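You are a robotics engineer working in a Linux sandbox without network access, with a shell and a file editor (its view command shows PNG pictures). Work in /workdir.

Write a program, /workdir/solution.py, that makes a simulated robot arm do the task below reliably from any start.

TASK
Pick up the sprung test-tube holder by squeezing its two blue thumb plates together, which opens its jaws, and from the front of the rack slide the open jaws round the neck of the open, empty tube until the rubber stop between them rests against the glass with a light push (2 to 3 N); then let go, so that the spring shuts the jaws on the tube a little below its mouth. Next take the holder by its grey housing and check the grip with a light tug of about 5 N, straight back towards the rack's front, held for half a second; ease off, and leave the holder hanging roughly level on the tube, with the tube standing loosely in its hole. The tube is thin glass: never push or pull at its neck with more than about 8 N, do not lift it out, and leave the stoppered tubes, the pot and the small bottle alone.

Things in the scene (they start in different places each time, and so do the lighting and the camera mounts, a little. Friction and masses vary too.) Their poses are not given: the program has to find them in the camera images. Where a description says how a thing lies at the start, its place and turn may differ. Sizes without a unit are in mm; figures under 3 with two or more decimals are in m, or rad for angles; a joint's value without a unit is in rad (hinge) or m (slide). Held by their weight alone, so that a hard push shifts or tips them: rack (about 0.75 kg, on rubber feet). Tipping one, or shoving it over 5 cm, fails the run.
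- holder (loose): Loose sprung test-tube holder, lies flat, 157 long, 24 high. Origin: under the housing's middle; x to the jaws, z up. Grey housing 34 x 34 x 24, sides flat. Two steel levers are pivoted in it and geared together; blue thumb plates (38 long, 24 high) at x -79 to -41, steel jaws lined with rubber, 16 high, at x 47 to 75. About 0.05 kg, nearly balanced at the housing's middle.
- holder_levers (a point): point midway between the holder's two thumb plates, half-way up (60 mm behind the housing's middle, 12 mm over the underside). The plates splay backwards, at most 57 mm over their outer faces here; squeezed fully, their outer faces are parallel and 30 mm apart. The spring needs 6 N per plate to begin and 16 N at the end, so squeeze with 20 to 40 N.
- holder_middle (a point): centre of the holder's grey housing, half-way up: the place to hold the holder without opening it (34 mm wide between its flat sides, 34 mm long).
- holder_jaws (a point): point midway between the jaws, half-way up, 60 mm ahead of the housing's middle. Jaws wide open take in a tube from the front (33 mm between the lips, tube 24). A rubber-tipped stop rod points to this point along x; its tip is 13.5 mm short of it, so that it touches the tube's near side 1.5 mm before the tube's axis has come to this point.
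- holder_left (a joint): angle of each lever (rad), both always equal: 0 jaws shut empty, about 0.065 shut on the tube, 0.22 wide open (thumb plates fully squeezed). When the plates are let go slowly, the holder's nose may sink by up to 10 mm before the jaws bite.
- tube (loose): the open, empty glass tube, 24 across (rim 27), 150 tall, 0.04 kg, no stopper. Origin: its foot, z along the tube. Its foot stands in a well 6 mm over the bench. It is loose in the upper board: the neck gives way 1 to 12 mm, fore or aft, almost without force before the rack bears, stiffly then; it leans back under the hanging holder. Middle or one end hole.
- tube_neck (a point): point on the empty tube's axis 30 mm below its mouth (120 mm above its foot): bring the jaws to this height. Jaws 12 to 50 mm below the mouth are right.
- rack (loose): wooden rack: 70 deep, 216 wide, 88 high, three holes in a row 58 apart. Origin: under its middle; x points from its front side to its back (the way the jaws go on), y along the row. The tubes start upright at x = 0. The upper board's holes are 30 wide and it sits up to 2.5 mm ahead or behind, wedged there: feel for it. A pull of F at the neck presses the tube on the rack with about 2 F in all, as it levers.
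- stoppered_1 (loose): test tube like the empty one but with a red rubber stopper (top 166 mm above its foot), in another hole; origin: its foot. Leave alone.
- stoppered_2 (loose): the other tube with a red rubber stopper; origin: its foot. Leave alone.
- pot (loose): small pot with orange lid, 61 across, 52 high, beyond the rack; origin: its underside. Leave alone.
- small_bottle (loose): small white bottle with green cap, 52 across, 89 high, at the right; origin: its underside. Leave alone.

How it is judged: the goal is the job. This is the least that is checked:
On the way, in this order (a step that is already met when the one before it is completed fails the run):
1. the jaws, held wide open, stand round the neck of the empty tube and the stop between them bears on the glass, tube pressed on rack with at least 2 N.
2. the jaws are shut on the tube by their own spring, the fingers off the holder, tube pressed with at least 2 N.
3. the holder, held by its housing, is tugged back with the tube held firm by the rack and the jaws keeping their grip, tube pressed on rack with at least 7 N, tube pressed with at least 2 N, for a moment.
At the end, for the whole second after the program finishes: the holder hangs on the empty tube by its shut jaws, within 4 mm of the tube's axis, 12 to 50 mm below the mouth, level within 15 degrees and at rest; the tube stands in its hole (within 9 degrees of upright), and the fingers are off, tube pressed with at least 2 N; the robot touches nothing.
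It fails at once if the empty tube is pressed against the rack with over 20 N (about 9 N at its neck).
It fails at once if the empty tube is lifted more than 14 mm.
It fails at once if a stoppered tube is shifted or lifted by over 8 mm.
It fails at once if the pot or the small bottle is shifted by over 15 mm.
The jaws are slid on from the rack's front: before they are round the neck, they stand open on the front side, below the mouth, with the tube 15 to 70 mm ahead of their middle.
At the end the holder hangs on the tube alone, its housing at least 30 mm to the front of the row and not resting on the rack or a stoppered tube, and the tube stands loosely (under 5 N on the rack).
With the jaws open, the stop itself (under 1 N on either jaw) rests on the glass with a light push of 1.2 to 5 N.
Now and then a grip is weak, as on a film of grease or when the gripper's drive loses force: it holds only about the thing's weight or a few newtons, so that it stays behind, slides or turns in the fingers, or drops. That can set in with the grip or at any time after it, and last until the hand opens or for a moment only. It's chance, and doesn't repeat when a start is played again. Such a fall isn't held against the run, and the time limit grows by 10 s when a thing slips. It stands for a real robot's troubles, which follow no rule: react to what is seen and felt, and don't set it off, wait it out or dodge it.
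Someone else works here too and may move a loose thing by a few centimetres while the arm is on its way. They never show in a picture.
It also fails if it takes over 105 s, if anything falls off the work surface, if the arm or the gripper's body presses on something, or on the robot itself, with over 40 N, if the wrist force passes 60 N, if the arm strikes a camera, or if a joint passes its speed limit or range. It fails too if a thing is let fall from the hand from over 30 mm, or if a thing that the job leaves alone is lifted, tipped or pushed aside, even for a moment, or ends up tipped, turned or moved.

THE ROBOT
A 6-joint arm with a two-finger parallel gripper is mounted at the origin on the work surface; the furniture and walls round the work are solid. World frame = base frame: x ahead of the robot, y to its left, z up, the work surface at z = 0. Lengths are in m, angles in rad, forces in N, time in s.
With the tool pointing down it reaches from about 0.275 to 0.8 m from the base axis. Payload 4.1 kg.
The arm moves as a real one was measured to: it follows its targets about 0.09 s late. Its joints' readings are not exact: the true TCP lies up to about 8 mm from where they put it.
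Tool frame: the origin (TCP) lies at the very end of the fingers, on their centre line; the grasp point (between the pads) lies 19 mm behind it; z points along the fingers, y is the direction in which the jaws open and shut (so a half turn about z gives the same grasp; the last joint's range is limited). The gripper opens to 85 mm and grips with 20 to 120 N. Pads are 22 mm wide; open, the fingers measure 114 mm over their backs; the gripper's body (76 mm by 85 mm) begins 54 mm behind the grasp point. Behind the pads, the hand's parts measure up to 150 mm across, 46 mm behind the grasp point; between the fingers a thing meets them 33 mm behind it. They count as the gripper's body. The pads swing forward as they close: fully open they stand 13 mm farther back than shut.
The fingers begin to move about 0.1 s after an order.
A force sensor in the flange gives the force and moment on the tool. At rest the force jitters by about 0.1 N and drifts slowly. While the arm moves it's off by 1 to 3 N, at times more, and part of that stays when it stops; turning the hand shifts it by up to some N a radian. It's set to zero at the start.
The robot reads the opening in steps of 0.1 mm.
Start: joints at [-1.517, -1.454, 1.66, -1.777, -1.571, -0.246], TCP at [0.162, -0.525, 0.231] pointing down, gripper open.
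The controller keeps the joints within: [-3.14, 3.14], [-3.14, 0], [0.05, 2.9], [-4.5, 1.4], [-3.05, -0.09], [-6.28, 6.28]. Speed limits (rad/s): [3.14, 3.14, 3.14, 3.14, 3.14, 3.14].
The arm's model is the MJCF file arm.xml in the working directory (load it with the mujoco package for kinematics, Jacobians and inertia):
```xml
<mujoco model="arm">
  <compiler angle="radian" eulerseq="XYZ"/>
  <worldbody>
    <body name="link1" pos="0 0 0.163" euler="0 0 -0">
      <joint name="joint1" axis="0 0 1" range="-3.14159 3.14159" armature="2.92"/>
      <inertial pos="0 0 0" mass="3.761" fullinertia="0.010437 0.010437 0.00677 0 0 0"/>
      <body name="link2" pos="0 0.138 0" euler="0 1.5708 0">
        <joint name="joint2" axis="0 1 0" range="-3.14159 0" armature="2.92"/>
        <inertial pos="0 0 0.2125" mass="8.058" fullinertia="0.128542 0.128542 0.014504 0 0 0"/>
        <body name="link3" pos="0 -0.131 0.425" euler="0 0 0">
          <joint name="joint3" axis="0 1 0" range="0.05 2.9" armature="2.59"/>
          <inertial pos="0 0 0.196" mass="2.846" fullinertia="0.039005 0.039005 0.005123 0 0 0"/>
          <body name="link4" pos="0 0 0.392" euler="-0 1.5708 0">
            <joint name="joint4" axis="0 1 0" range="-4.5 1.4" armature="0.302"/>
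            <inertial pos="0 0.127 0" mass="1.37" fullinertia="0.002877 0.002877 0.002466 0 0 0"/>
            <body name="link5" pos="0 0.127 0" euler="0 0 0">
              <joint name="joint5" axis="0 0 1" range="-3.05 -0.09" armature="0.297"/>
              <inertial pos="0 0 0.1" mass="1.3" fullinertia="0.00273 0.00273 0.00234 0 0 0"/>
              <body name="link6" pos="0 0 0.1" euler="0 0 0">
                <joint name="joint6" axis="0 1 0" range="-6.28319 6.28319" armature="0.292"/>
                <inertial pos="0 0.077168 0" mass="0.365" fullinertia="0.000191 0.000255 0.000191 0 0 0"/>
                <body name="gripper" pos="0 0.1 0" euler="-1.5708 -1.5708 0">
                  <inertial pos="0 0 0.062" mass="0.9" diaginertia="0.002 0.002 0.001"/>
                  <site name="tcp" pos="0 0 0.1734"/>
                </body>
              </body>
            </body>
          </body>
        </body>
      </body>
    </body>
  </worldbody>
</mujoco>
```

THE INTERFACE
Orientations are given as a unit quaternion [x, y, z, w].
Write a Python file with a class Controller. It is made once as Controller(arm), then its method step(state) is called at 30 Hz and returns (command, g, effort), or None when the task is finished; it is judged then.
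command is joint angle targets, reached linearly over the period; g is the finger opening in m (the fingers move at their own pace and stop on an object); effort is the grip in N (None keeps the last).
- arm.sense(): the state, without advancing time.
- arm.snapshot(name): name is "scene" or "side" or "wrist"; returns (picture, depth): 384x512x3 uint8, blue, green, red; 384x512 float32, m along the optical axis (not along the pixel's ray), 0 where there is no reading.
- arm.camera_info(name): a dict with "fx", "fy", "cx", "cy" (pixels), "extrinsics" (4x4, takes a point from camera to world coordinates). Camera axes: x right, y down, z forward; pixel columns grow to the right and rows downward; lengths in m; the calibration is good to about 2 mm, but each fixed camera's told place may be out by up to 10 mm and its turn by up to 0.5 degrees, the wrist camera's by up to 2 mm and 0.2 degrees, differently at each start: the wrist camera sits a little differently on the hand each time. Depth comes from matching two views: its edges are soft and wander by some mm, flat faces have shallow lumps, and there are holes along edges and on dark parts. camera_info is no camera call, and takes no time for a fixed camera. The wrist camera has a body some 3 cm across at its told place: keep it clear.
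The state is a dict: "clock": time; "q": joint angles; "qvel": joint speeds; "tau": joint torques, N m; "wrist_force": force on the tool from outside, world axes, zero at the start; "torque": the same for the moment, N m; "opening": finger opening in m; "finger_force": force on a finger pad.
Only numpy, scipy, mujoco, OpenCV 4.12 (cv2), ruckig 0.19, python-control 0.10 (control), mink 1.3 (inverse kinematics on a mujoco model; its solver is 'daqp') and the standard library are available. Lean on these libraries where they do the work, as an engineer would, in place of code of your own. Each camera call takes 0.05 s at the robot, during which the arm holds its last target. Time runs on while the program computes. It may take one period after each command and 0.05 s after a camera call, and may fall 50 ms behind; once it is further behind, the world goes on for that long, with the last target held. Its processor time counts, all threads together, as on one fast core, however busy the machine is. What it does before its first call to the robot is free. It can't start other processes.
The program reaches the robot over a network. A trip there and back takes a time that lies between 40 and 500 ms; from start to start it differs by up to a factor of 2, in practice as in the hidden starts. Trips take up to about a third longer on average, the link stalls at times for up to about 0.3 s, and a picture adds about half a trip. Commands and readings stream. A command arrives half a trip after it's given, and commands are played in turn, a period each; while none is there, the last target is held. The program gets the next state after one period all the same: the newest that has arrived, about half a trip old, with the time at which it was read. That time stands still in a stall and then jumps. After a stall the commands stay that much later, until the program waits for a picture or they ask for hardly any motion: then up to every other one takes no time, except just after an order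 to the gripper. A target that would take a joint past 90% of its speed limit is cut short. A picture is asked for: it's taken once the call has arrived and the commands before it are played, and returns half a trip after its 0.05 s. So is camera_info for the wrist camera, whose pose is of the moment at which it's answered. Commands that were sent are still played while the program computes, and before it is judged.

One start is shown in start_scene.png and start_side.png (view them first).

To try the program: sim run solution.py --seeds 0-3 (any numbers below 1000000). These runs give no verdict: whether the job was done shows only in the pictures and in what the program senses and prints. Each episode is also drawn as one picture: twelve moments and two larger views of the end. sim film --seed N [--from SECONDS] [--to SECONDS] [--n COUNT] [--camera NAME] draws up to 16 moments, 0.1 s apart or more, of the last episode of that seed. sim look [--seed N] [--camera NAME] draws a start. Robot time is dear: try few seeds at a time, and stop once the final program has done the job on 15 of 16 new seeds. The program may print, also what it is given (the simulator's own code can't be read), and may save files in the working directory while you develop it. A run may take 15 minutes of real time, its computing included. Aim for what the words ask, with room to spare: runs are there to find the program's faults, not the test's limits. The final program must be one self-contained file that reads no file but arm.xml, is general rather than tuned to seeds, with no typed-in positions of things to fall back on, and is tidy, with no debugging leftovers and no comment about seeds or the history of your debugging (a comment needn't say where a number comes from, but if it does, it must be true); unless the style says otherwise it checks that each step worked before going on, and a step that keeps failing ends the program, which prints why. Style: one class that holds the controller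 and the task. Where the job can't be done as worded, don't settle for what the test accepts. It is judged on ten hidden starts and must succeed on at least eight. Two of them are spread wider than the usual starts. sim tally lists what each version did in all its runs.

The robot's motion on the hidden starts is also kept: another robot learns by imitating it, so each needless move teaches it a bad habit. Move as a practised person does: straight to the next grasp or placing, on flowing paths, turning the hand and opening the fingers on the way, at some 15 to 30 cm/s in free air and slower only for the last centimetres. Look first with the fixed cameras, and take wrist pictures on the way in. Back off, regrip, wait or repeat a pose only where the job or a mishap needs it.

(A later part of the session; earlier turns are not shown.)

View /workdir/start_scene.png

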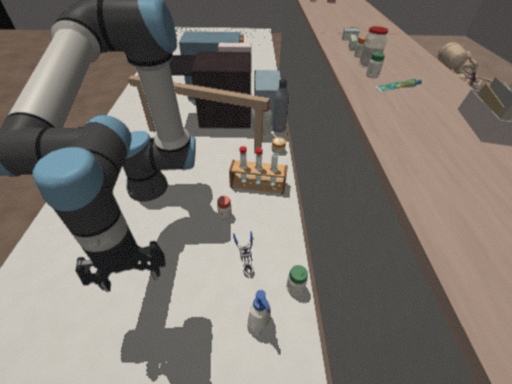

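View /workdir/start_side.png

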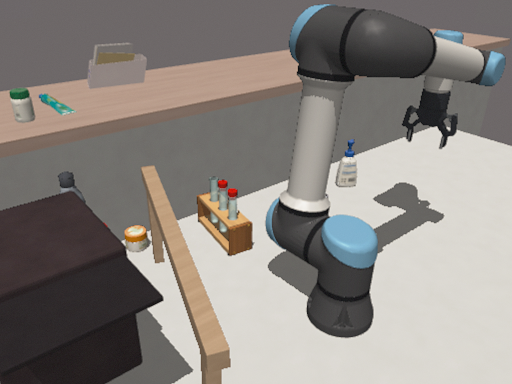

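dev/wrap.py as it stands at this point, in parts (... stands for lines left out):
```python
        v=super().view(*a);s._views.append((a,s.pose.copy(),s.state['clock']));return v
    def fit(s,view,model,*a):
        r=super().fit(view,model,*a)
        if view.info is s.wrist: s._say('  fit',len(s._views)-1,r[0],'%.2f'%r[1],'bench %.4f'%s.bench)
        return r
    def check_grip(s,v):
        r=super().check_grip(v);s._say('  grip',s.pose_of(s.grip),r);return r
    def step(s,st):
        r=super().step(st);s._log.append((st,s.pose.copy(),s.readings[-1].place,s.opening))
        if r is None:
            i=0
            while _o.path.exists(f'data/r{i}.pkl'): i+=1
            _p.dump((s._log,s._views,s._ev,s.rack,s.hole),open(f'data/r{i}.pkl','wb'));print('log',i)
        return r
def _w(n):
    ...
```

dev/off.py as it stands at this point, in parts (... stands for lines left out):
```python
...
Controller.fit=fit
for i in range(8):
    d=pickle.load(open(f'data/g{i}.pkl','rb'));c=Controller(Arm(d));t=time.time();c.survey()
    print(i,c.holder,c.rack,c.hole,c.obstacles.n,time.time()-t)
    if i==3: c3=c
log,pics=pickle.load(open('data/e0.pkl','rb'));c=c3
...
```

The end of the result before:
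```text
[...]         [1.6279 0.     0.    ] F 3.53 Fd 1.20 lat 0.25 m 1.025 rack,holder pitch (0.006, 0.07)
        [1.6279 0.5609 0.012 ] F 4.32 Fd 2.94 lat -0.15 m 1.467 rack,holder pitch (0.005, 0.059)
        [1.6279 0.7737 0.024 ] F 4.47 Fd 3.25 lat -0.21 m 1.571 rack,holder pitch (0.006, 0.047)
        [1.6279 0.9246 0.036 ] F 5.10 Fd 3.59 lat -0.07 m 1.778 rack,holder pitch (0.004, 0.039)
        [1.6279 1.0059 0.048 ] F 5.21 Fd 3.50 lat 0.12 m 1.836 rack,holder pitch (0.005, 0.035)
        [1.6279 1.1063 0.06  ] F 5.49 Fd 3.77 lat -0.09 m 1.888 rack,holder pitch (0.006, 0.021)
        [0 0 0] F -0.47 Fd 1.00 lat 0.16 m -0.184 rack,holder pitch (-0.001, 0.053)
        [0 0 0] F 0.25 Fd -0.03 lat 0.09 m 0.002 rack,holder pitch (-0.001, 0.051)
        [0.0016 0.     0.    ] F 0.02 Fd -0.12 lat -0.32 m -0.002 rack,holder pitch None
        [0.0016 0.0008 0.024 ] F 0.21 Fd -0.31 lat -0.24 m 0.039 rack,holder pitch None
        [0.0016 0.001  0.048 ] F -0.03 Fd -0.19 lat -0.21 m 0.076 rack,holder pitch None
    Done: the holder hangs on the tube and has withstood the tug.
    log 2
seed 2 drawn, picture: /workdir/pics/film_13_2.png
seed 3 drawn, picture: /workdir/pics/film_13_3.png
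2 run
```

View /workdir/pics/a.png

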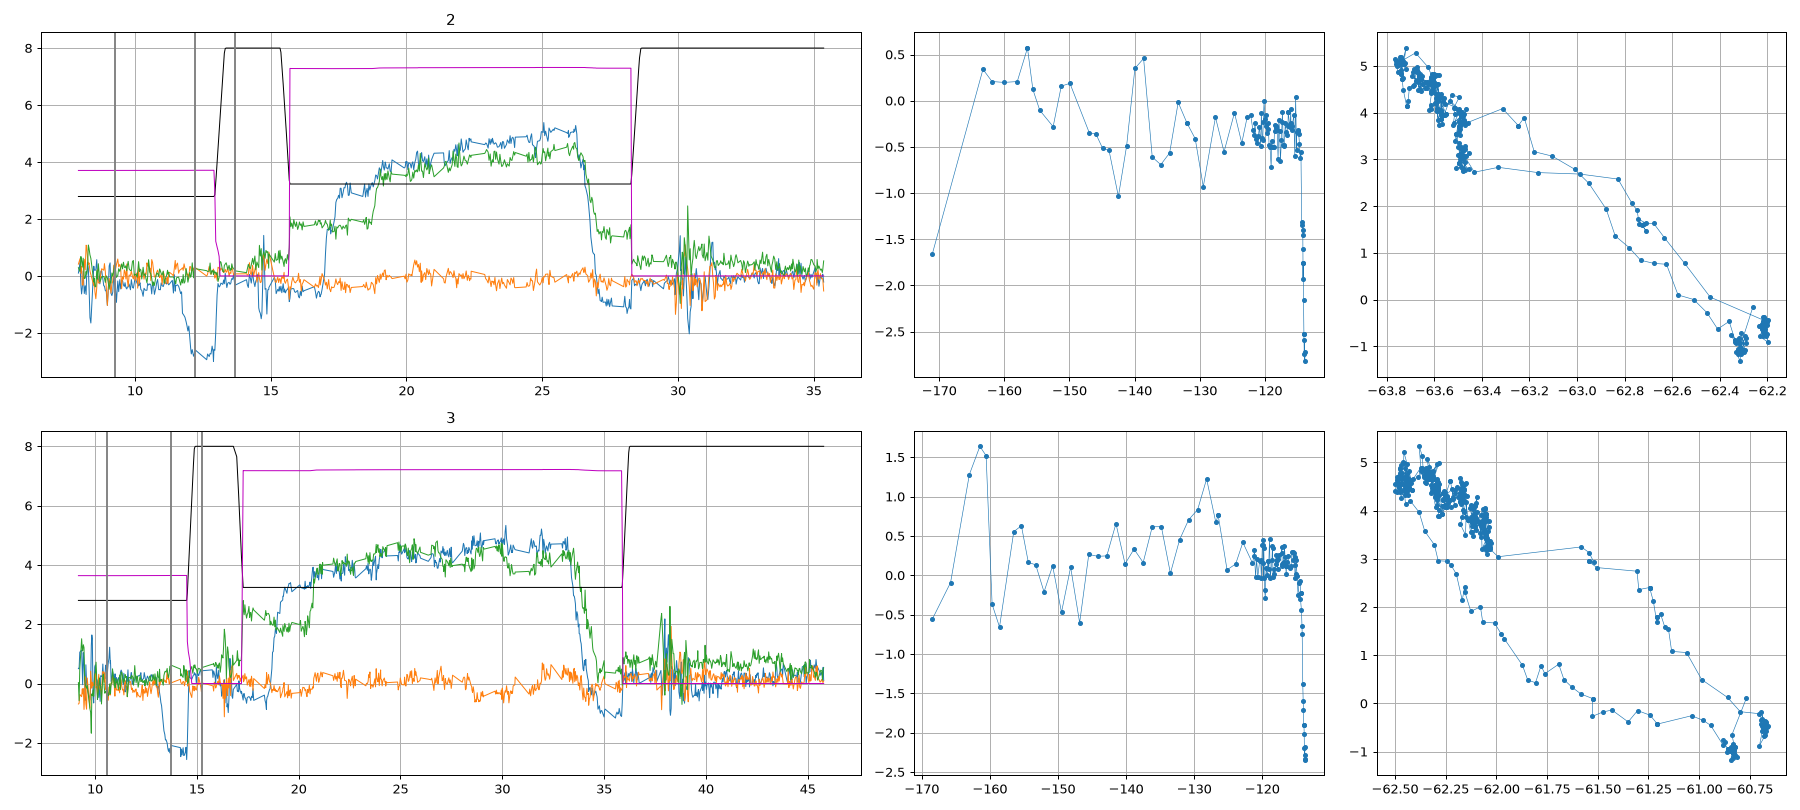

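```bash
cd /workdir; python - <<'E'
s=open('solution.py').read()
a=s.index('DT = 1 / 30');b=s.index('    # ------------------------------------------------------------------ places')
s=s[:a]+'''DT = 1 / 30
TRIES = 5                       # times a step may be begun

# The things (m, rad)
HALF_HEIGHT = 0.012             # of the holder
PLATES, JAWS, NOSE = -0.060, 0.060, 0.075       # along the holder
SHUT, ON_TUBE, WIDE_OPEN = 0.0, 0.065, 0.22     # lever angles
SQUEEZED, HOUSING = 0.030, 0.034                # widths between the pads
RACK_TOP, RACK_HALF_WIDTH, BOARD_HALF_DEPTH, HOLE_PITCH = 0.088, 0.1075, 0.0315, 0.058
NECK, MOUTH, STOPPER_TOP = 0.126, 0.156, 0.172  # over the bench

# The hand (m, rad, s)
OPEN = 0.080
PAD_DROP = 0.006                # TCP below the holder's mid-plane
PAD_SWING = 0.006               # how far the pads advance while they squeeze the plates
VIEW_PITCH = 0.3                # brings the rack into the wrist picture
TUG_PITCH = 0.15                # keeps the wrist camera from reaching beyond the rack
FAST, SLOW = 0.28, 0.04
TURN_RADIUS = 0.14              # a radian of turning counts as this much path
HAND_BALLS = np.array([[0, 0.044, 0.028, 0.016], [0, -0.044, 0.028, 0.016],     # x, y, z, radius
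                       [0, 0.050, 0.070, 0.026], [0, -0.050, 0.070, 0.026],
                       [0, 0, 0.115, 0.050], [0, 0, 0.170, 0.050], [0.084, 0.009, 0.143, 0.025]])
HOLDER_BALLS = np.array([[x, 0, 0, 0.022] for x in (-0.06, -0.03, 0, 0.03, 0.06)])

# Forces (N, m)
PLATE_GRIP, HOUSING_GRIP = 35.0, 70.0
PUSH, TUG, BEAR_DOWN = 2.2, 5.0, 4.5
STIFFNESS = 4000.0              # of the neck once the rack bears
SENSOR_LEVER = 0.268            # from the holder up to the point that moments are read about
MAX_NOD = 0.08


class Controller:
    def __init__(self, arm):
        cv2.setNumThreads(1)
        self.arm = arm
        model = mujoco.MjModel.from_xml_path("arm.xml")
        self.planned, self.measured = mink.Configuration(model), mink.Configuration(model)
        self.reach = mink.FrameTask("tcp", "site", position_cost=1.0, orientation_cost=1.0)
        self.state = arm.sense()
        self.planned.update(self.state["q"])
        self.pose = self.home = self.pose_of(self.tool_frame(self.planned) @ np.diag([1, -1, -1, 1]))
        self.speed = 0.0                    # along the path, where one move runs on into the next
        self.opening, self.effort = OPEN, PLATE_GRIP
        self.readings = deque(maxlen=60)
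        self.wrist = arm.camera_info("wrist")
        self.mount = np.linalg.inv(self.frame(self.pose)) @ self.wrist["extrinsics"]
        self.bench = 0.0                    # height of the bench as the joint readings put it
        self.holder = self.rack = None      # poses as last seen
        self.hole = None                    # the empty tube's: -1, 0 or 1 along the rack's y
        self.free_spot = None               # where the holder lay at first
        self.clutter = None                 # points on the things that stand about
        self.grip = None                    # the holder's frame in the hand's, while it is carried
        self.seated = False                 # the jaws were let go with the stop resting on the glass
        self.script = self.task()

    def step(self, state):
        self.state = state
        if not self.readings or state["clock"] > self.readings[-1].time:
            self.measured.update(state["q"])
            self.readings.append(SimpleNamespace(
                time=state["clock"], place=self.tool_frame(self.measured)[:3, 3], opening=state["opening"],
                wrench=np.r_[state["wrist_force"], state["torque"]]))
        try:
            next(self.script)
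        except StopIteration:
            return None
        except RuntimeError as reason:
            print(f"Stopped: {reason}.")
            return None
        return self.planned.q, self.opening, self.effort

    # ------------------------------------------------------------------ the task

    def task(self):
        """Each step yields once a period, checks its own result and returns the step to follow."""
        self.survey()
        begun, step = Counter(), self.pick_up
        while step:
            begun[step] += 1
            if begun[step] > TRIES:
                raise RuntimeError(f"'{step.__name__}' has been tried {TRIES} times and the job is still not done")
            step = yield from step()
        print("Done: the holder hangs on the tube and has withstood the tug.")

    def survey(self):
        for _ in range(TRIES):
            view = self.scene_view()
            self.holder = self.free_spot = self.find_holder(view)
            if self.holder is not None and self.find_rack(view):
                self.clutter = self.find_clutter(view)
                return
        raise RuntimeError("the scene camera does not show both the holder and the rack")

    def pick_up(self):
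        """Look at the holder from above, then squeeze its thumb plates."""
        yield from self.travel(self.raised(self.hand_at(self.holder, PLATES + 0.005), 0.09))
        holder = self.find_holder((yield from self.wrist_view()))
        if holder is None:
            print("The holder is not where it was.")
            return self.search
        self.holder = holder
        grasp = self.hand_at(holder, PLATES)
        yield from self.move([self.raised(grasp, 0.06)] * 2 + [self.raised(grasp, 0.02)], 0.2, 0.08)
        yield from self.move([self.raised(grasp, -PAD_SWING)], 0.08)
        return self.carry if (yield from self.squeeze()) else self.pick_up

    def carry(self):
        """Bring the holder in front of the tube, where one picture shows both it and the rack."""
        lookout = self.shifted(self.tube(0.18), -0.16) + [0, 0, 0, 0, VIEW_PITCH]
        if not (yield from self.travel(lookout, self.squeezing)):
            return self.recover
        view = yield from self.wrist_view()
        if not (self.measure_grip(view) and self.held_well()):
            return self.recover
        if not self.measure_rack(view):
            print("The rack is not where it was.")
            self.find_rack(self.scene_view())
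            return self.carry
        return self.slide_on

    def slide_on(self):
        """Lower the open jaws to the neck and slide them round it, to just short of where the rack bears."""
        lead_in = [self.jaws_at(along) for along in (-0.055, -0.050, -0.028)]
        if ((yield from self.move(lead_in, 0.15, SLOW, self.squeezing))
                and (yield from self.move([self.jaws_at(0.006)], SLOW, 0.0, self.squeezing))):
            return self.push
        return self.recover

    def push(self):
        """Feel for the rack behind the tube and rest the stop on the glass."""
        yield from self.until(lambda: np.linalg.norm(self.readings[-1].place - self.pose[:3]) < 0.0005)
        zero = np.median([reading.wrench for reading in list(self.readings)[-15:]], axis=0)
        force = yield from self.feel(self.frame(self.rack)[:3, 0], zero, PUSH, 0.012)
        view = yield from self.wrist_view()
        self.seated = (force > 0.85 * PUSH and self.squeezing() and self.measure_grip(view)
                       and self.round_neck(self.holder))
        return self.let_go if self.seated else self.recover

    def let_go(self):
        yield from self.open()
        if not self.find_hanging((yield from self.wrist_view())):
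            print("The holder does not hang on the tube.")
            return self.search
        return self.tug if self.seated and self.round_neck(self.holder) else self.retake

    def tug(self):
        """Take the hanging holder by its housing, tug, ease off and let go."""
        grasp = np.r_[self.hand_at(self.holder, 0.0)[:4], TUG_PITCH]
        yield from self.move([grasp], 0.15)
        held = yield from self.close(HOUSING, HOUSING_GRIP)
        if held:
            free = [reading.wrench for reading in self.readings if reading.opening > HOUSING + 0.008]
            held = yield from self.pull(np.mean(free[-6:], axis=0))
        if held:
            return self.withdraw
        print("The tug did not come to its force; taking the housing again.")
        return self.let_go

    def withdraw(self):
        self.opening = OPEN
        yield from self.wait(0.27)
        yield from self.move([self.raised(self.pose, 0.06)], 0.2)
        if not self.find_hanging((yield from self.wrist_view())):
            print("The holder has come off the tube.")
            return self.search
        return None if self.round_neck(self.holder) else self.retake

    # ------------------------------------------------------------------ mishaps

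    def recover(self):
        """The grip on the thumb plates has given: see where that has left the holder."""
        print("The holder has slipped.")
        self.seated = False
        view = yield from self.wrist_view()
        if self.state["opening"] < SQUEEZED - 0.006 or (
                not self.measure_grip(view) and (self.find_hanging(view) or self.find_holder(view) is not None)):
            return self.search
        if self.round_neck(self.holder):
            return self.let_go
        along, across, _ = self.jaws_from_neck(self.holder)
        if along > -0.05 and abs(across) < 0.02 and self.pose[2] < self.bench + MOUTH:
            yield from self.move([self.shifted(self.pose, -along - 0.06)], 0.08)
        return self.carry if self.held_well() else self.put_down

    def retake(self):
        """Squeeze the plates of the holder as it hangs on the tube, to seat it afresh."""
        grasp = self.hand_at(self.holder, PLATES)
        yield from self.move([self.raised(grasp, 0.01), self.raised(grasp, -PAD_SWING)], 0.1)
        if not (yield from self.squeeze()):
            return self.let_go
        if not self.measure_grip((yield from self.wrist_view())):
            return self.recover
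        yield from self.move([self.jaws_at(-0.004)], SLOW)
        yield from self.move([self.jaws_at(0.006)], 0.02)
        return self.push

    def put_down(self):
        """Lay a badly held holder on a free part of the bench, nose first if it has swung down."""
        pitch = np.clip(-self.pose_of(self.grip)[4], 0, 0.5)
        here = np.r_[self.shifted(self.pose, -PLATES)[:2], self.bench + HALF_HEIGHT, self.pose[3], 0]
        spots = np.linspace(here, np.r_[self.free_spot[:2], here[2], self.near_yaw(self.free_spot[3]), 0], 12)
        hands = np.array([self.hand_at(spot, PLATES) + [0, 0, 0, 0, pitch] for spot in spots])
        room = np.minimum(self.clearance(spots + [0, 0, 0.05, 0, 0], HOLDER_BALLS), self.clearance(hands, HAND_BALLS))
        spot = spots[np.argmax(np.minimum(room, 0.03))]

        def nose_down(droop):
            length = np.linalg.norm((self.grip @ [NOSE, 0, 0, 1])[:3])
            over = self.shifted(spot, NOSE - length * np.cos(droop))
            return np.r_[over[:2], self.bench + 0.009 + length * np.sin(droop), over[3], pitch]

        yield from self.travel(self.raised(nose_down(np.pi / 2), 0.02))
        view = yield from self.wrist_view()
        if self.state["opening"] > SQUEEZED - 0.006:
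            self.measure_grip(view)
            droop = np.clip(-self.holder[4], 0, np.pi / 2)
            self.effort = 20.0
            yield from self.move([self.raised(nose_down(droop), 0.01), nose_down(droop)], 0.15, SLOW * (droop > 0.2))
            if droop > 0.2:
                yield from self.move([nose_down(share * droop) for share in np.linspace(0.9, 0, 10)], 0.1)
            yield from self.open()
            self.holder = spot
            return self.pick_up
        return self.search

    def search(self):
        """Find a holder that is neither in the hand nor where it was last seen."""
        yield from self.open()
        view = yield from self.wrist_view()
        if self.find_hanging(view):
            return self.retake
        self.holder = self.find_holder(view)
        if self.holder is None:
            self.holder = self.find_holder(self.scene_view())
        if self.holder is None:
            yield from self.travel(self.home)
            self.holder = self.find_holder(self.scene_view())
        if self.holder is None:
            raise RuntimeError("the holder is nowhere to be seen, or lies so that it cannot be squeezed")
        return self.pick_up

    # ------------------------------------------------------------------ touch

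    def feel(self, direction, zero, target, limit):
        """Creep along a level direction until the tube resists with the target force; return the force.

        The force is taken from the moment, which is far the steadier reading. Readings come late, so
        the command leads the last one by little more than it takes to build up the missing force.
        """
        start, bearing = self.pose[:3].copy(), np.inf
        while True:
            reached = (self.readings[-1].place - start) @ direction
            force = np.cross([0, 0, 1], direction) @ (self.wrench(2) - zero)[3:] / SENSOR_LEVER
            bearing = min(bearing, reached) if force > 1.2 else np.inf
            if force >= target or reached > min(limit, bearing + 0.0012):
                return force
            lead = (target - max(force, 0)) / STIFFNESS + (0.0009 if force < 0.15 else 0.0004)
            room = reached + lead - (self.pose[:3] - start) @ direction
            if bearing == np.inf and room <= 0 and self.state["clock"] > 104:
                return force
            self.command(self.pose + np.r_[direction, 0, 0] * np.clip(room / 3, 0, 0.005 * DT))
            yield

    def pull(self, zero):
        """Tug straight back, hold, ease off, and tell whether the force was reached and kept.

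        A bare pull of about 2.4 N at the neck begins to tip the rack. So the hand draws back no
        further than that, and raises the force by bearing down and nodding about the jaws, which
        sets the tube against the tipping and keeps the rack on its feet.
        """
        ahead, start = self.frame(self.rack)[:3, 0], self.pose.copy()
        jaws = self.frame(self.holder) @ [JAWS, 0, 0, 1]
        lever = (np.linalg.inv(self.frame(start)) @ jaws)[:3]

        def hand(back, down, nod):
            turned = start - [0, 0, 0, 0, nod]
            return np.r_[jaws[:3] - back * ahead - [0, 0, down] - self.frame(turned)[:3, :3] @ lever, turned[3:]]

        def load(count):
            force = (self.wrench(count) - zero)[:3]
            return force @ ahead, force[2]

        nod, held = 0.0, False
        if (yield from self.feel(-ahead, zero, 1.8, 0.006)) > 1.5:
            back = (start - self.pose)[:3] @ ahead + 0.0008
            down = np.clip((BEAR_DOWN - load(6)[1]) / STIFFNESS, 0, 0.0012)
            yield from self.move([hand(back, down, nod)], 0.006)
            while nod < MAX_NOD and load(5)[0] < TUG:
                tugging, bearing = load(5)
                nod += np.clip(0.03 * (TUG + 0.5 - tugging), 0, 0.045) * DT
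                down = np.clip(down + 0.0003 * (BEAR_DOWN - bearing) * DT, 0, 0.002)
                self.command(hand(back, down, nod))
                yield
            yield from self.wait(0.5)
            held = TUG - 0.8 < load(12)[0] and abs(self.state["opening"] - HOUSING) < 0.004
        yield from self.move([hand(0, 0, 0.3 * nod)], SLOW)
        return held

    def wrench(self, count):
        return np.mean([reading.wrench for reading in list(self.readings)[-count:]], axis=0)

    # ------------------------------------------------------------------ fingers

    def open(self):
        self.opening, self.grip = OPEN, None
        if not (yield from self.until(lambda: self.state["opening"] > OPEN - 0.004, 3.0)):
            raise RuntimeError("the fingers do not open")

    def close(self, width, effort):
        """Close on something of that width and tell whether it is firmly held."""
        self.opening, self.effort = width - 0.012, effort
        return (yield from self.until(
            lambda: abs(self.state["opening"] - width) < 0.004 and self.state["finger_force"] > 0.6 * effort))

    def squeeze(self):
        """Close on the thumb plates, drawing the hand up by as much as the pads advance."""
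        self.opening, self.effort = SQUEEZED - 0.012, PLATE_GRIP
        yield from self.wait(2 * DT)
        yield from self.move([self.raised(self.pose, PAD_SWING)], 0.025)
        if (yield from self.close(SQUEEZED, PLATE_GRIP)):
            self.grip = np.linalg.inv(self.frame(self.pose)) @ self.frame(self.holder)
            return True
        print("The thumb plates are not squeezed; taking them again.")
        yield from self.open()
        return False

    def squeezing(self):
        return abs(self.state["opening"] - SQUEEZED) < 0.004

    def held_well(self):
        along, _, _, _, pitch = self.pose_of(self.grip)
        return self.squeezing() and abs(pitch) < 0.12 and abs(along + PLATES) < 0.013

'''+s[b:]
s=s.replace('''            if bearing == np.inf and room <= 0 and self.state["clock"] > 104:
                return force
''','')
s=s.replace('''    def near_yaw(self, yaw):''','''    def jaws_from_neck(self, holder):
        return (np.linalg.inv(self.frame(self.tube(NECK))) @ self.frame(holder) @ [JAWS, 0, 0, 1])[:3]

    def round_neck(self, holder):
        """Whether a holder in this pose has its jaws round the tube, at a good height and about level."""
        along, across, height = self.jaws_from_neck(holder)
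        return -0.010 < along < 0.020 and abs(across) < 0.012 and abs(height) < 0.016 and abs(holder[4]) < 0.23

    def near_yaw(self, yaw):''')
s=s.replace('''    @staticmethod
    def frame(pose):''','''    @staticmethod
    def raised(pose, height):
        return pose + [0, 0, height, 0, 0]

    @staticmethod
    def frame(pose):''')
a=s.index('    def travel(');b=s.index('    # ------------------------------------------------------------------ pictures')
s=s[:a]+'''    def travel(self, goal, all_well=None):
        """Move along the shortest arc that keeps the hand and its load clear of the things about."""
        goal = np.r_[goal[:3], self.near_yaw(goal[3]), goal[4]]
        balls = HAND_BALLS
        if self.grip is not None:
            load = np.c_[HOLDER_BALLS[:, :3] @ self.grip[:3, :3].T + self.grip[:3, 3], HOLDER_BALLS[:, 3]]
            balls = np.vstack([balls, load])
        low = self.pose[2] < self.bench + 0.08          # from the bench the hand leaves upwards
        arcs = []
        for back, height, rise, fall in product((0, 0.04) if low else (0,), (0.12, 0.16, 0.2, 0.25),
                                                (1, 2, 4) if low else (0, 1, 2, 4), (0, 1, 3)):
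            clear = self.raised(self.shifted(self.pose, -back), 0.01)
            over_start, over_goal = (np.r_[p[:2], max(p[2], height), p[3:]] for p in (clear, goal))
            corners = [clear] * (3 if back else 0) + [over_start] * rise + [over_goal] * fall + [goal]
            poses, lengths = self.curve([self.pose, *corners], 30)
            arcs.append((lengths[-1], corners, poses))
        _, options, poses = zip(*sorted(arcs, key=lambda arc: arc[0]))
        room = self.clearance(np.vstack(poses), balls).reshape(len(arcs), -1)
        enough = min(0.025, room[0, 0] - 0.002, room[0, -1] - 0.002)
        return (yield from self.move(options[np.argmax(np.minimum(room.min(axis=1), enough))], all_well=all_well))

    def clearance(self, poses, balls):
        """For each pose, the least gap between these balls, carried with it, and the things about."""
        rack = ([[x, y, 0] for x in np.linspace(-0.035, 0.035, 6) for y in np.linspace(-0.108, 0.108, 16)]
                + [[x, hole * HOLE_PITCH + y, z] for hole in (-1, 0, 1) for x in (-0.01, 0.01) for y in (-0.01, 0.01)
                   for z in np.linspace(0.02, STOPPER_TOP - RACK_TOP, 5)])
        rack = cv2.transform(np.array([rack]), self.frame(self.rack)[:3])[0]
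        things = cKDTree(np.vstack([self.clutter + [0, 0, self.bench], rack]), balanced_tree=False)
        frames = self.frame(poses)
        centres = np.einsum("nij,bj->nbi", frames[:, :3, :3], balls[:, :3]) + frames[:, None, :3, 3]
        return np.min([things.query(centres[:, i], distance_upper_bound=radius + 0.035)[0] - radius
                       for i, radius in enumerate(balls[:, 3])], axis=0)

    def wait(self, seconds):
        for _ in range(round(seconds / DT)):
            yield

    def until(self, condition, patience=1.6):
        """Hold still until the condition is met or patience runs out, and tell which."""
        start = self.state["clock"]
        while not condition() and self.state["clock"] < start + patience:
            yield
        return condition()

'''+s[b:]
s=s.replace('''        self.bench = view.bench
''','''        self.state, self.bench = self.arm.sense(), view.bench
''')
a=s.index('    def fit(');b=s.index('    def find_rack(')
s=s[:a]+'''    def fit(self, view, model, guess, spread):
        """The pose near the guess that best explains the depth, and how well it does, up to 1."""
        def cost(steps):
            return -self.agreement(view, model, guess + steps.T * spread, view.tolerance) @ model[:, 3]

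        result = differential_evolution(cost, [(-1, 1)] * 5, x0=np.zeros(5), popsize=12, maxiter=40, tol=0.002,
                                        seed=0, polish=False, vectorized=True, updating="deferred")
        pose = guess + result.x * spread
        solid = self.agreement(view, model, pose[None], view.tolerance)[0] > 0.2
        return pose, solid[model[:, 3] > 0].mean() - solid[model[:, 3] < 0].mean()

    def find_holder(self, view):
        """Pose of the holder lying on the bench or, failing that, leaning on something; else None."""
        near = (view.heights > 0.006) & (view.heights < RACK_TOP + 0.03)
        points, heights, (blue, green, red) = view.points[near], view.heights[near], view.colours[near].T
        is_blue = (blue > 1.25 * red + 8) & (blue > 1.1 * green + 4)
        model, yaws = self.holder_model(SHUT), np.arange(0, 2 * np.pi, 0.13)
        plates = self.thinned(points[is_blue & (heights < 0.035), :2], 0.005)
        spots = self.thinned(points[(heights > 0.018) & (heights < 0.035), :2], 0.005)
        spots = spots[cKDTree(plates).query(spots)[0] < 0.06]
        if len(spots):
            guesses = [[x, y, self.bench + HALF_HEIGHT, yaw, 0] for x, y in spots for yaw in yaws]
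            guess = self.best_guess(view, model[::3], guesses, 0.008)
            pose, quality = self.fit(view, model, guess, np.array([0.007, 0.007, 0.003, 0.16, 0.02]))
            if quality > 0.5:
                return np.r_[pose[:2], self.bench + HALF_HEIGHT, pose[3], 0]
        plates = self.thinned(points[is_blue], 0.005)
        if len(plates) < 4:
            return None
        plates = plates[np.linalg.norm(plates - np.median(plates, axis=0), axis=1) < 0.07]
        if len(plates) < 4:
            return None
        middle = (plates.min(axis=0) + plates.max(axis=0)) / 2 - [0, 0, 0.006]
        guesses = np.array([[*middle + shift, yaw, pitch] for shift in product((-0.005, 0, 0.005), repeat=3)
                            for yaw in yaws for pitch in np.arange(-0.7, 0.91, 0.1)])
        guesses[:, :3] -= PLATES * self.frame(guesses)[:, :3, 0]
        guess = self.best_guess(view, model[::3], guesses, 0.008)
        pose, quality = self.fit(view, model, guess, np.array([0.008, 0.008, 0.008, 0.12, 0.12]))
        return pose if quality > 0.4 else None

'''+s[b:]
s=s.replace("self.rack_model((0.004, 0.008)), 0.4","self.rack_model((0.004, 0.008)), 0.3").replace("best > 0.4","best > 0.3").replace("pose, share = self.fit(view, model, guess, np.array([0.01,","pose, quality = self.fit(view, model, guess, np.array([0.01,").replace('''if share > best:
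                        best, self.rack, self.hole = share,''','''if quality > best:
                        best, self.rack, self.hole = quality,''')
s=s.replace("def refind_rack","def measure_rack")
a=s.index('    def find_obstacles(')
s=s[:a]+'''    def find_clutter(self, view):
        """Points on everything that stands well above the bench, bar the arm itself."""
        tall = (view.heights > 0.04) & (view.heights < 0.4)
        points = self.thinned(np.c_[view.points[tall, :2], view.heights[tall]], 0.01, least=2)
        joints = np.vstack([[0, 0, 0], self.planned.data.xpos[1:], self.pose[:3]])
        links = np.vstack([np.linspace(a, b, 12) for a, b in zip(joints, joints[1:])])
        return points[cKDTree(links).query(points)[0] > 0.12]

    def measure_grip(self, view):
        """Measure how the holder sits between the pads and tell whether it was seen there."""
        lever = np.interp(self.state["opening"], [SQUEEZED, 0.060], [WIDE_OPEN, SHUT])
        hand, model = self.frame(self.pose), self.holder_model(lever)
        seats = [[slide, 0, PAD_DROP + rise, 0, pitch] for slide in np.arange(-0.02, 0.021, 0.004)
                 for rise in np.arange(-0.016, 0.009, 0.004) for pitch in np.arange(-2.0, 0.4, 0.06)]
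        guesses = self.pose_of(hand @ self.frame(seats) @ self.frame([-PLATES, 0, 0, 0, 0]))
        guess = self.best_guess(view, model[::2], guesses, 0.005)
        self.holder, quality = self.fit(view, model, guess, np.array([0.006, 0.006, 0.006, 0.003, 0.1]))
        self.grip = np.linalg.inv(hand) @ self.frame(self.holder)
        return quality > 0.35

    def find_hanging(self, view):
        """Look for the holder hanging on the tube and tell whether it is there."""
        model, neck = self.holder_model(ON_TUBE), self.tube(NECK)
        guesses = np.array([self.shifted(neck, along) + [0, 0, rise, yaw, pitch]
                            for along in np.arange(-0.016, 0.013, 0.004) for rise in np.arange(-0.028, 0.021, 0.004)
                            for yaw in np.linspace(-0.3, 0.3, 7) for pitch in np.linspace(-0.1, 0.3, 5)])
        guesses[:, :3] -= JAWS * self.frame(guesses)[:, :3, 0]
        guess = self.best_guess(view, model[::2], guesses, 0.005)
        pose, quality = self.fit(view, model, guess, np.array([0.007, 0.007, 0.005, 0.1, 0.1]))
        if quality > 0.45:
            self.holder = pose
        return quality > 0.45
'''
s=s.replace('''        return np.r_[frame[:3, 3], np.arctan2(-frame[0, 1], frame[1, 1]), np.arctan2(frame[2, 0], frame[2, 2])]''','''        """Pose of a 4x4 matrix, or of each in an array; any roll is dropped."""
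        yaw, pitch = np.arctan2(-frame[..., 0, 1], frame[..., 1, 1]), np.arctan2(frame[..., 2, 0], frame[..., 2, 2])
        return np.concatenate([frame[..., :3, 3], yaw[..., None], pitch[..., None]], axis=-1)''')
open('solution.py','w').write(s)
w=open('dev/wrap.py').read()
w=w.replace('''    def check_grip(s,v):
        r=super().check_grip(v);s._say('  grip',s.pose_of(s.grip),r);return r
''','''    def measure_grip(s,v):
        r=super().measure_grip(v);s._say('  grip',s.pose_of(s.grip),r,'jaws',s.jaws_from_neck(s.holder));return r
    def find_hanging(s,v):
        r=super().find_hanging(v)
        if r: s._say('  hang',s.jaws_from_neck(s.holder),'pitch %.3f'%s.holder[4])
        return r
    def feel(s,*a):
        p=s.pose.copy();r=yield from super().feel(*a);s._say('  feel %.2f N after %.1f mm'%(r,1000*np.linalg.norm(s.pose-p)),'');return r
    def pull(s,zero):
        s._z=zero;n=len(s._log);p=s.pose[4];r=yield from super().pull(zero);d=s.frame(s.rack)[:3,0]
        W=np.array([np.r_[x[0]['wrist_force'],x[0]['torque']] for x in s._log[n:]])-zero;k=np.ones(10)/10
        f=np.convolve(W[:,:3]@d,k,'same');i=f.argmax();nod=p-min(x[1][4] for x in s._log[n:])
        s._say('  pull',r,'F %.2f Fd %.2f m %.2f nod %.3f'%(f[i],np.convolve(W[:,2],k,'same')[i],np.convolve(W[:,3:]@np.cross(d,[0,0,1]),k,'same')[i]-1.6*nod,nod));return r
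''').replace("if view.info is s.wrist: s._say('  fit',len(s._views)-1,r[0],'%.2f'%r[1],'bench %.4f'%s.bench)","s._q=getattr(s,'_q',[])+[round(float(r[1]),2)]").replace("print('log',i)","print('log',i,'quality',s._q)")
open('dev/wrap.py','w').write(w)
E
sed -i 's/refind_rack/measure_rack/; s/c.obstacles.n/len(c.clutter)/' dev/off.py; python dev/off.py | cut -c1-120 | head -42; bash dev/run.sh 4-7
```

```text
   fit (array([ 0.4329, -0.1599,  0.0112,  4.1273,  0.0096]), np.float64(0.8762699564586357)) 0.021
   fit (array([0.4268, 0.042 , 0.0869, 1.3233, 0.    ]), np.float64(0.7678571428571428)) 0.021
   fit (array([0.3643, 0.0577, 0.0883, 1.262 , 0.    ]), np.float64(0.4107142857142857)) 0.022
   fit (array([0.4269, 0.0419, 0.087 , 1.3227, 0.    ]), np.float64(0.7678571428571428)) 0.023
   fit (array([0.3642, 0.0577, 0.0883, 1.266 , 0.    ]), np.float64(0.4107142857142857)) 0.021
0 [ 0.4329 -0.1599  0.012   4.1273  0.    ] [0.4268 0.042  0.0869 1.3233 0.    ] -1 10463 0.13453054428100586
   fit (array([ 0.4961, -0.2403,  0.0094,  4.1063,  0.0187]), np.float64(0.8951378809869376)) 0.022
   fit (array([0.458 , 0.1044, 0.0861, 1.8296, 0.    ]), np.float64(0.7321428571428572)) 0.022
   fit (array([0.4579, 0.1044, 0.0861, 1.8285, 0.    ]), np.float64(0.7410714285714286)) 0.022
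1 [ 0.4961 -0.2403  0.012   4.1063  0.    ] [0.4579 0.1044 0.0861 1.8285 0.    ] 0 10844 0.09010052680969238
   fit (array([ 0.4672, -0.2458,  0.0112,  3.9216,  0.0185]), np.float64(0.8472423802612482)) 0.020
   fit (array([0.4318, 0.1305, 0.0859, 1.3589, 0.    ]), np.float64(0.7321428571428572)) 0.021
   fit (array([0.3658, 0.1426, 0.0875, 1.4073, 0.    ]), np.float64(0.3839285714285714)) 0.020
2 [ 0.4672 -0.2458  0.012   3.9216  0.    ] [0.4318 0.1305 0.0859 1.3589 0.    ] -1 10425 0.08345437049865723
   fit (array([ 0.4259, -0.217 ,  0.0106,  0.8193,  0.0165]), np.float64(0.8853410740203194)) 0.021
   fit (array([0.4171, 0.0254, 0.0873, 1.6123, 0.    ]), np.float64(0.7678571428571429)) 0.021
   fit (array([0.3568, 0.0231, 0.0871, 1.6019, 0.    ]), np.float64(0.4375)) 0.020
   fit (array([0.4167, 0.0255, 0.087 , 1.5904, 0.    ]), np.float64(0.7857142857142857)) 0.020
   fit (array([0.3566, 0.0233, 0.0872, 1.5979, 0.    ]), np.float64(0.4375)) 0.020
3 [ 0.4259 -0.217   0.012   0.8193  0.    ] [0.4167 0.0255 0.087  1.5904 0.    ] -1 10272 0.12316083908081055
   fit (array([ 0.4753, -0.2868,  0.0101,  4.6879,  0.0121]), np.float64(0.8671988388969522)) 0.021
   fit (array([0.4353, 0.0134, 0.0862, 1.3295, 0.    ]), np.float64(0.8214285714285714)) 0.021
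   fit (array([0.4349, 0.0154, 0.0858, 1.3505, 0.    ]), np.float64(0.8214285714285714)) 0.020
4 [ 0.4753 -0.2868  0.012   4.6879  0.    ] [0.4353 0.0134 0.0862 1.3295 0.    ] 0 10668 0.0838460922241211
   fit (array([ 0.4664, -0.3663,  0.011 ,  0.1565,  0.0056]), np.float64(0.923621190130624)) 0.020
   fit (array([0.399 , 0.1504, 0.086 , 1.4639, 0.    ]), np.float64(0.6607142857142857)) 0.021
   fit (array([0.3488, 0.1527, 0.086 , 1.5444, 0.    ]), np.float64(0.375)) 0.022
   fit (array([0.399 , 0.1529, 0.0871, 1.3736, 0.    ]), np.float64(0.4821428571428572)) 0.021
   fit (array([0.3361, 0.1599, 0.089 , 1.3759, 0.    ]), np.float64(0.2589285714285714)) 0.020
   fit (array([0.4005, 0.1527, 0.0864, 1.5645, 0.    ]), np.float64(0.5535714285714286)) 0.018
   fit (array([0.3392, 0.1532, 0.0869, 1.5783, 0.    ]), np.float64(0.3839285714285715)) 0.020
   fit (array([0.3992, 0.1502, 0.0858, 1.4638, 0.    ]), np.float64(0.6696428571428571)) 0.020
   fit (array([0.3371, 0.1525, 0.0867, 1.5466, 0.    ]), np.float64(0.3839285714285714)) 0.020
5 [ 0.4664 -0.3663  0.012   0.1565  0.    ] [0.3992 0.1502 0.0858 1.4638 0.    ] -1 10582 0.20638513565063477
   fit (array([ 0.468 , -0.2307,  0.0099,  4.1879,  0.0139]), np.float64(0.9043904208998549)) 0.020
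   fit (array([0.3999, 0.143 , 0.0865, 1.7589, 0.    ]), np.float64(0.375)) 0.020
   fit (array([0.3345, 0.1222, 0.0871, 1.9564, 0.    ]), np.float64(0.16964285714285715)) 0.020
   fit (array([0.3994, 0.1337, 0.0862, 1.5463, 0.    ]), np.float64(0.75)) 0.020
   fit (array([0.3499, 0.1352, 0.0864, 1.5369, 0.    ]), np.float64(0.35714285714285715)) 0.020
6 [ 0.468  -0.2307  0.012   4.1879  0.    ] [0.3994 0.1337 0.0862 1.5463 0.    ] -1 10873 0.11926579475402832
   fit (array([ 0.4225, -0.0783,  0.0091,  1.4778, -0.0015]), np.float64(0.8096879535558781)) 0.020
   fit (array([0.4123, 0.1181, 0.0868, 1.5229, 0.    ]), np.float64(0.5982142857142858)) 0.020
seed 4: ran (28.68 s, 0.17 s of it while the program computed)
  peaks (forces smoothed over 0.04 s; joint_speed as a share of its limit): {'wrist_N': 7.13, 'joint_speed': 0.65}
  printed:
    0.14 pick_up
    5.14 carry
    7.88   grip [ 0.0647  0.0001  0.0058 -0.0007  0.0077] True jaws [-0.0428  0.      0.0973]
    7.88 slide_on
    9.95 push
    12.30   feel 2.24 N after 5.4 mm 
    12.82   grip [ 0.0646  0.0002  0.0058 -0.0028  0.0084] True jaws [0.0113 0.     0.0002]
    12.82 let_go
    14.00   hang [-0.001  -0.0016 -0.005 ] pitch 0.037
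    14.00 tug
    16.10   feel 2.15 N after 0.9 mm 
    19.66   pull False F 4.96 Fd 3.53 m 1.51 nod 0.081
    The tug did not come to its force; taking the housing again.
    19.66 let_go
    20.83   hang [-0.0003 -0.0003 -0.0043] pitch 0.043
    20.83 tug
    22.34   feel 2.23 N after 0.8 mm 
    25.69   pull True F 5.14 Fd 3.60 m 1.89 nod 0.078
    25.69 withdraw
    27.23   hang [-0.0012  0.0007 -0.0047] pitch 0.013
    Done: the holder hangs on the tube and has withstood the tug.
    log 7 quality [0.83, 0.77, 0.93, 0.83, 0.4, 0.83, 0.88, 0.74, 0.92]
seed 5: ran (22.31 s, 0.32 s of it while the program computed)
  peaks (forces smoothed over 0.04 s; joint_speed as a share of its limit): {'wrist_N': 6.25, 'joint_speed': 0.21}
  printed:
    0.36 pick_up
    5.35 carry
    8.04   grip [ 0.0648 -0.0002  0.006   0.0027  0.0097] True jaws [-0.0427 -0.      0.0971]
    8.04 slide_on
    10.12 push
    12.72   feel 2.20 N after 5.4 mm 
    13.32   grip [ 0.0636 -0.0001  0.0059  0.0013  0.0041] True jaws [ 0.0102 -0.      0.0001]
    13.32 let_go
    14.58   hang [-0.0023  0.002  -0.0029] pitch 0.056
    14.58 tug
    16.65   feel 2.11 N after 1.3 mm 
    19.32   pull True F 5.18 Fd 3.72 m 1.79 nod 0.051
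    19.32 withdraw
    20.82   hang [-0.0011  0.0002 -0.0025] pitch 0.046
    Done: the holder hangs on the tube and has withstood the tug.
    log 4 quality [0.93, 0.39, 0.35, 0.53, 0.28, 0.18, 0.18, 0.71, 0.41, 0.94, 0.83, 0.34, 0.83, 0.89, 0.93]
seed 6: ran (23.25 s, 0.19 s of it while the program computed)
  peaks (forces smoothed over 0.04 s; joint_speed as a share of its limit): {'wrist_N': 7.77, 'joint_speed': 0.58}
  printed:
    0.12 pick_up
    5.43 carry
    8.17   grip [ 0.0653 -0.0007  0.0047  0.0003 -0.0057] True jaws [-0.0416 -0.0007  0.0953]
    8.17 slide_on
    10.20 push
    12.59   feel 2.27 N after 4.6 mm 
    13.15   grip [ 0.0657 -0.0005  0.0047  0.0014 -0.0136] True jaws [ 0.011   0.0002 -0.0004]
    13.15 let_go
    14.44   hang [-0.0015 -0.0001 -0.0068] pitch 0.100
    14.44 tug
    16.62   feel 1.82 N after 0.9 mm 
    20.15   pull True F 5.15 Fd 4.02 m 1.98 nod 0.080
    20.15 withdraw
    21.77   hang [-0.0018  0.0011 -0.0094] pitch 0.046
    Done: the holder hangs on the tube and has withstood the tug.
    log 5 quality [0.89, 0.62, 0.31, 0.96, 0.8, 0.39, 0.83, 0.88, 0.91]
seed 7: ran (21.25 s, 0.23 s of it while the program computed)
  peaks (forces smoothed over 0.04 s; joint_speed as a share of its limit): {'wrist_N': 7.62, 'joint_speed': 0.3}
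  printed:
    0.10 pick_up
    5.65 carry
    7.42   grip [ 0.0625  0.0002  0.0048 -0.0004 -0.0094] True jaws [-0.0442  0.0002  0.0943]
    7.42 slide_on
    9.47 push
    11.80   feel 2.27 N after 5.4 mm 
    12.26   grip [ 0.063   0.0004  0.0047 -0.0022 -0.0114] True jaws [ 0.0119  0.0001 -0.0002]
    12.26 let_go
    13.43   hang [-0.0013 -0.0019 -0.0048] pitch 0.055
    13.43 tug
    15.26   feel 2.03 N after 0.9 mm 
    18.29   pull True F 5.06 Fd 4.21 m 1.72 nod 0.056
    18.29 withdraw
    19.81   hang [ 0.0011 -0.0019 -0.0051] pitch 0.032
    Done: the holder hangs on the tube and has withstood the tug.
    log 6 quality [0.83, 0.76, 0.56, 0.79, 0.79, 0.97, 0.82, 0.45, 0.83, 0.9, 0.92]
seed 4 drawn, picture: /workdir/pics/film_17_4.png
seed 5 drawn, picture: /workdir/pics/film_17_5.png
seed 6 drawn, picture: /workdir/pics/film_17_6.png
seed 7 drawn, picture: /workdir/pics/film_17_7.png
4 run
```

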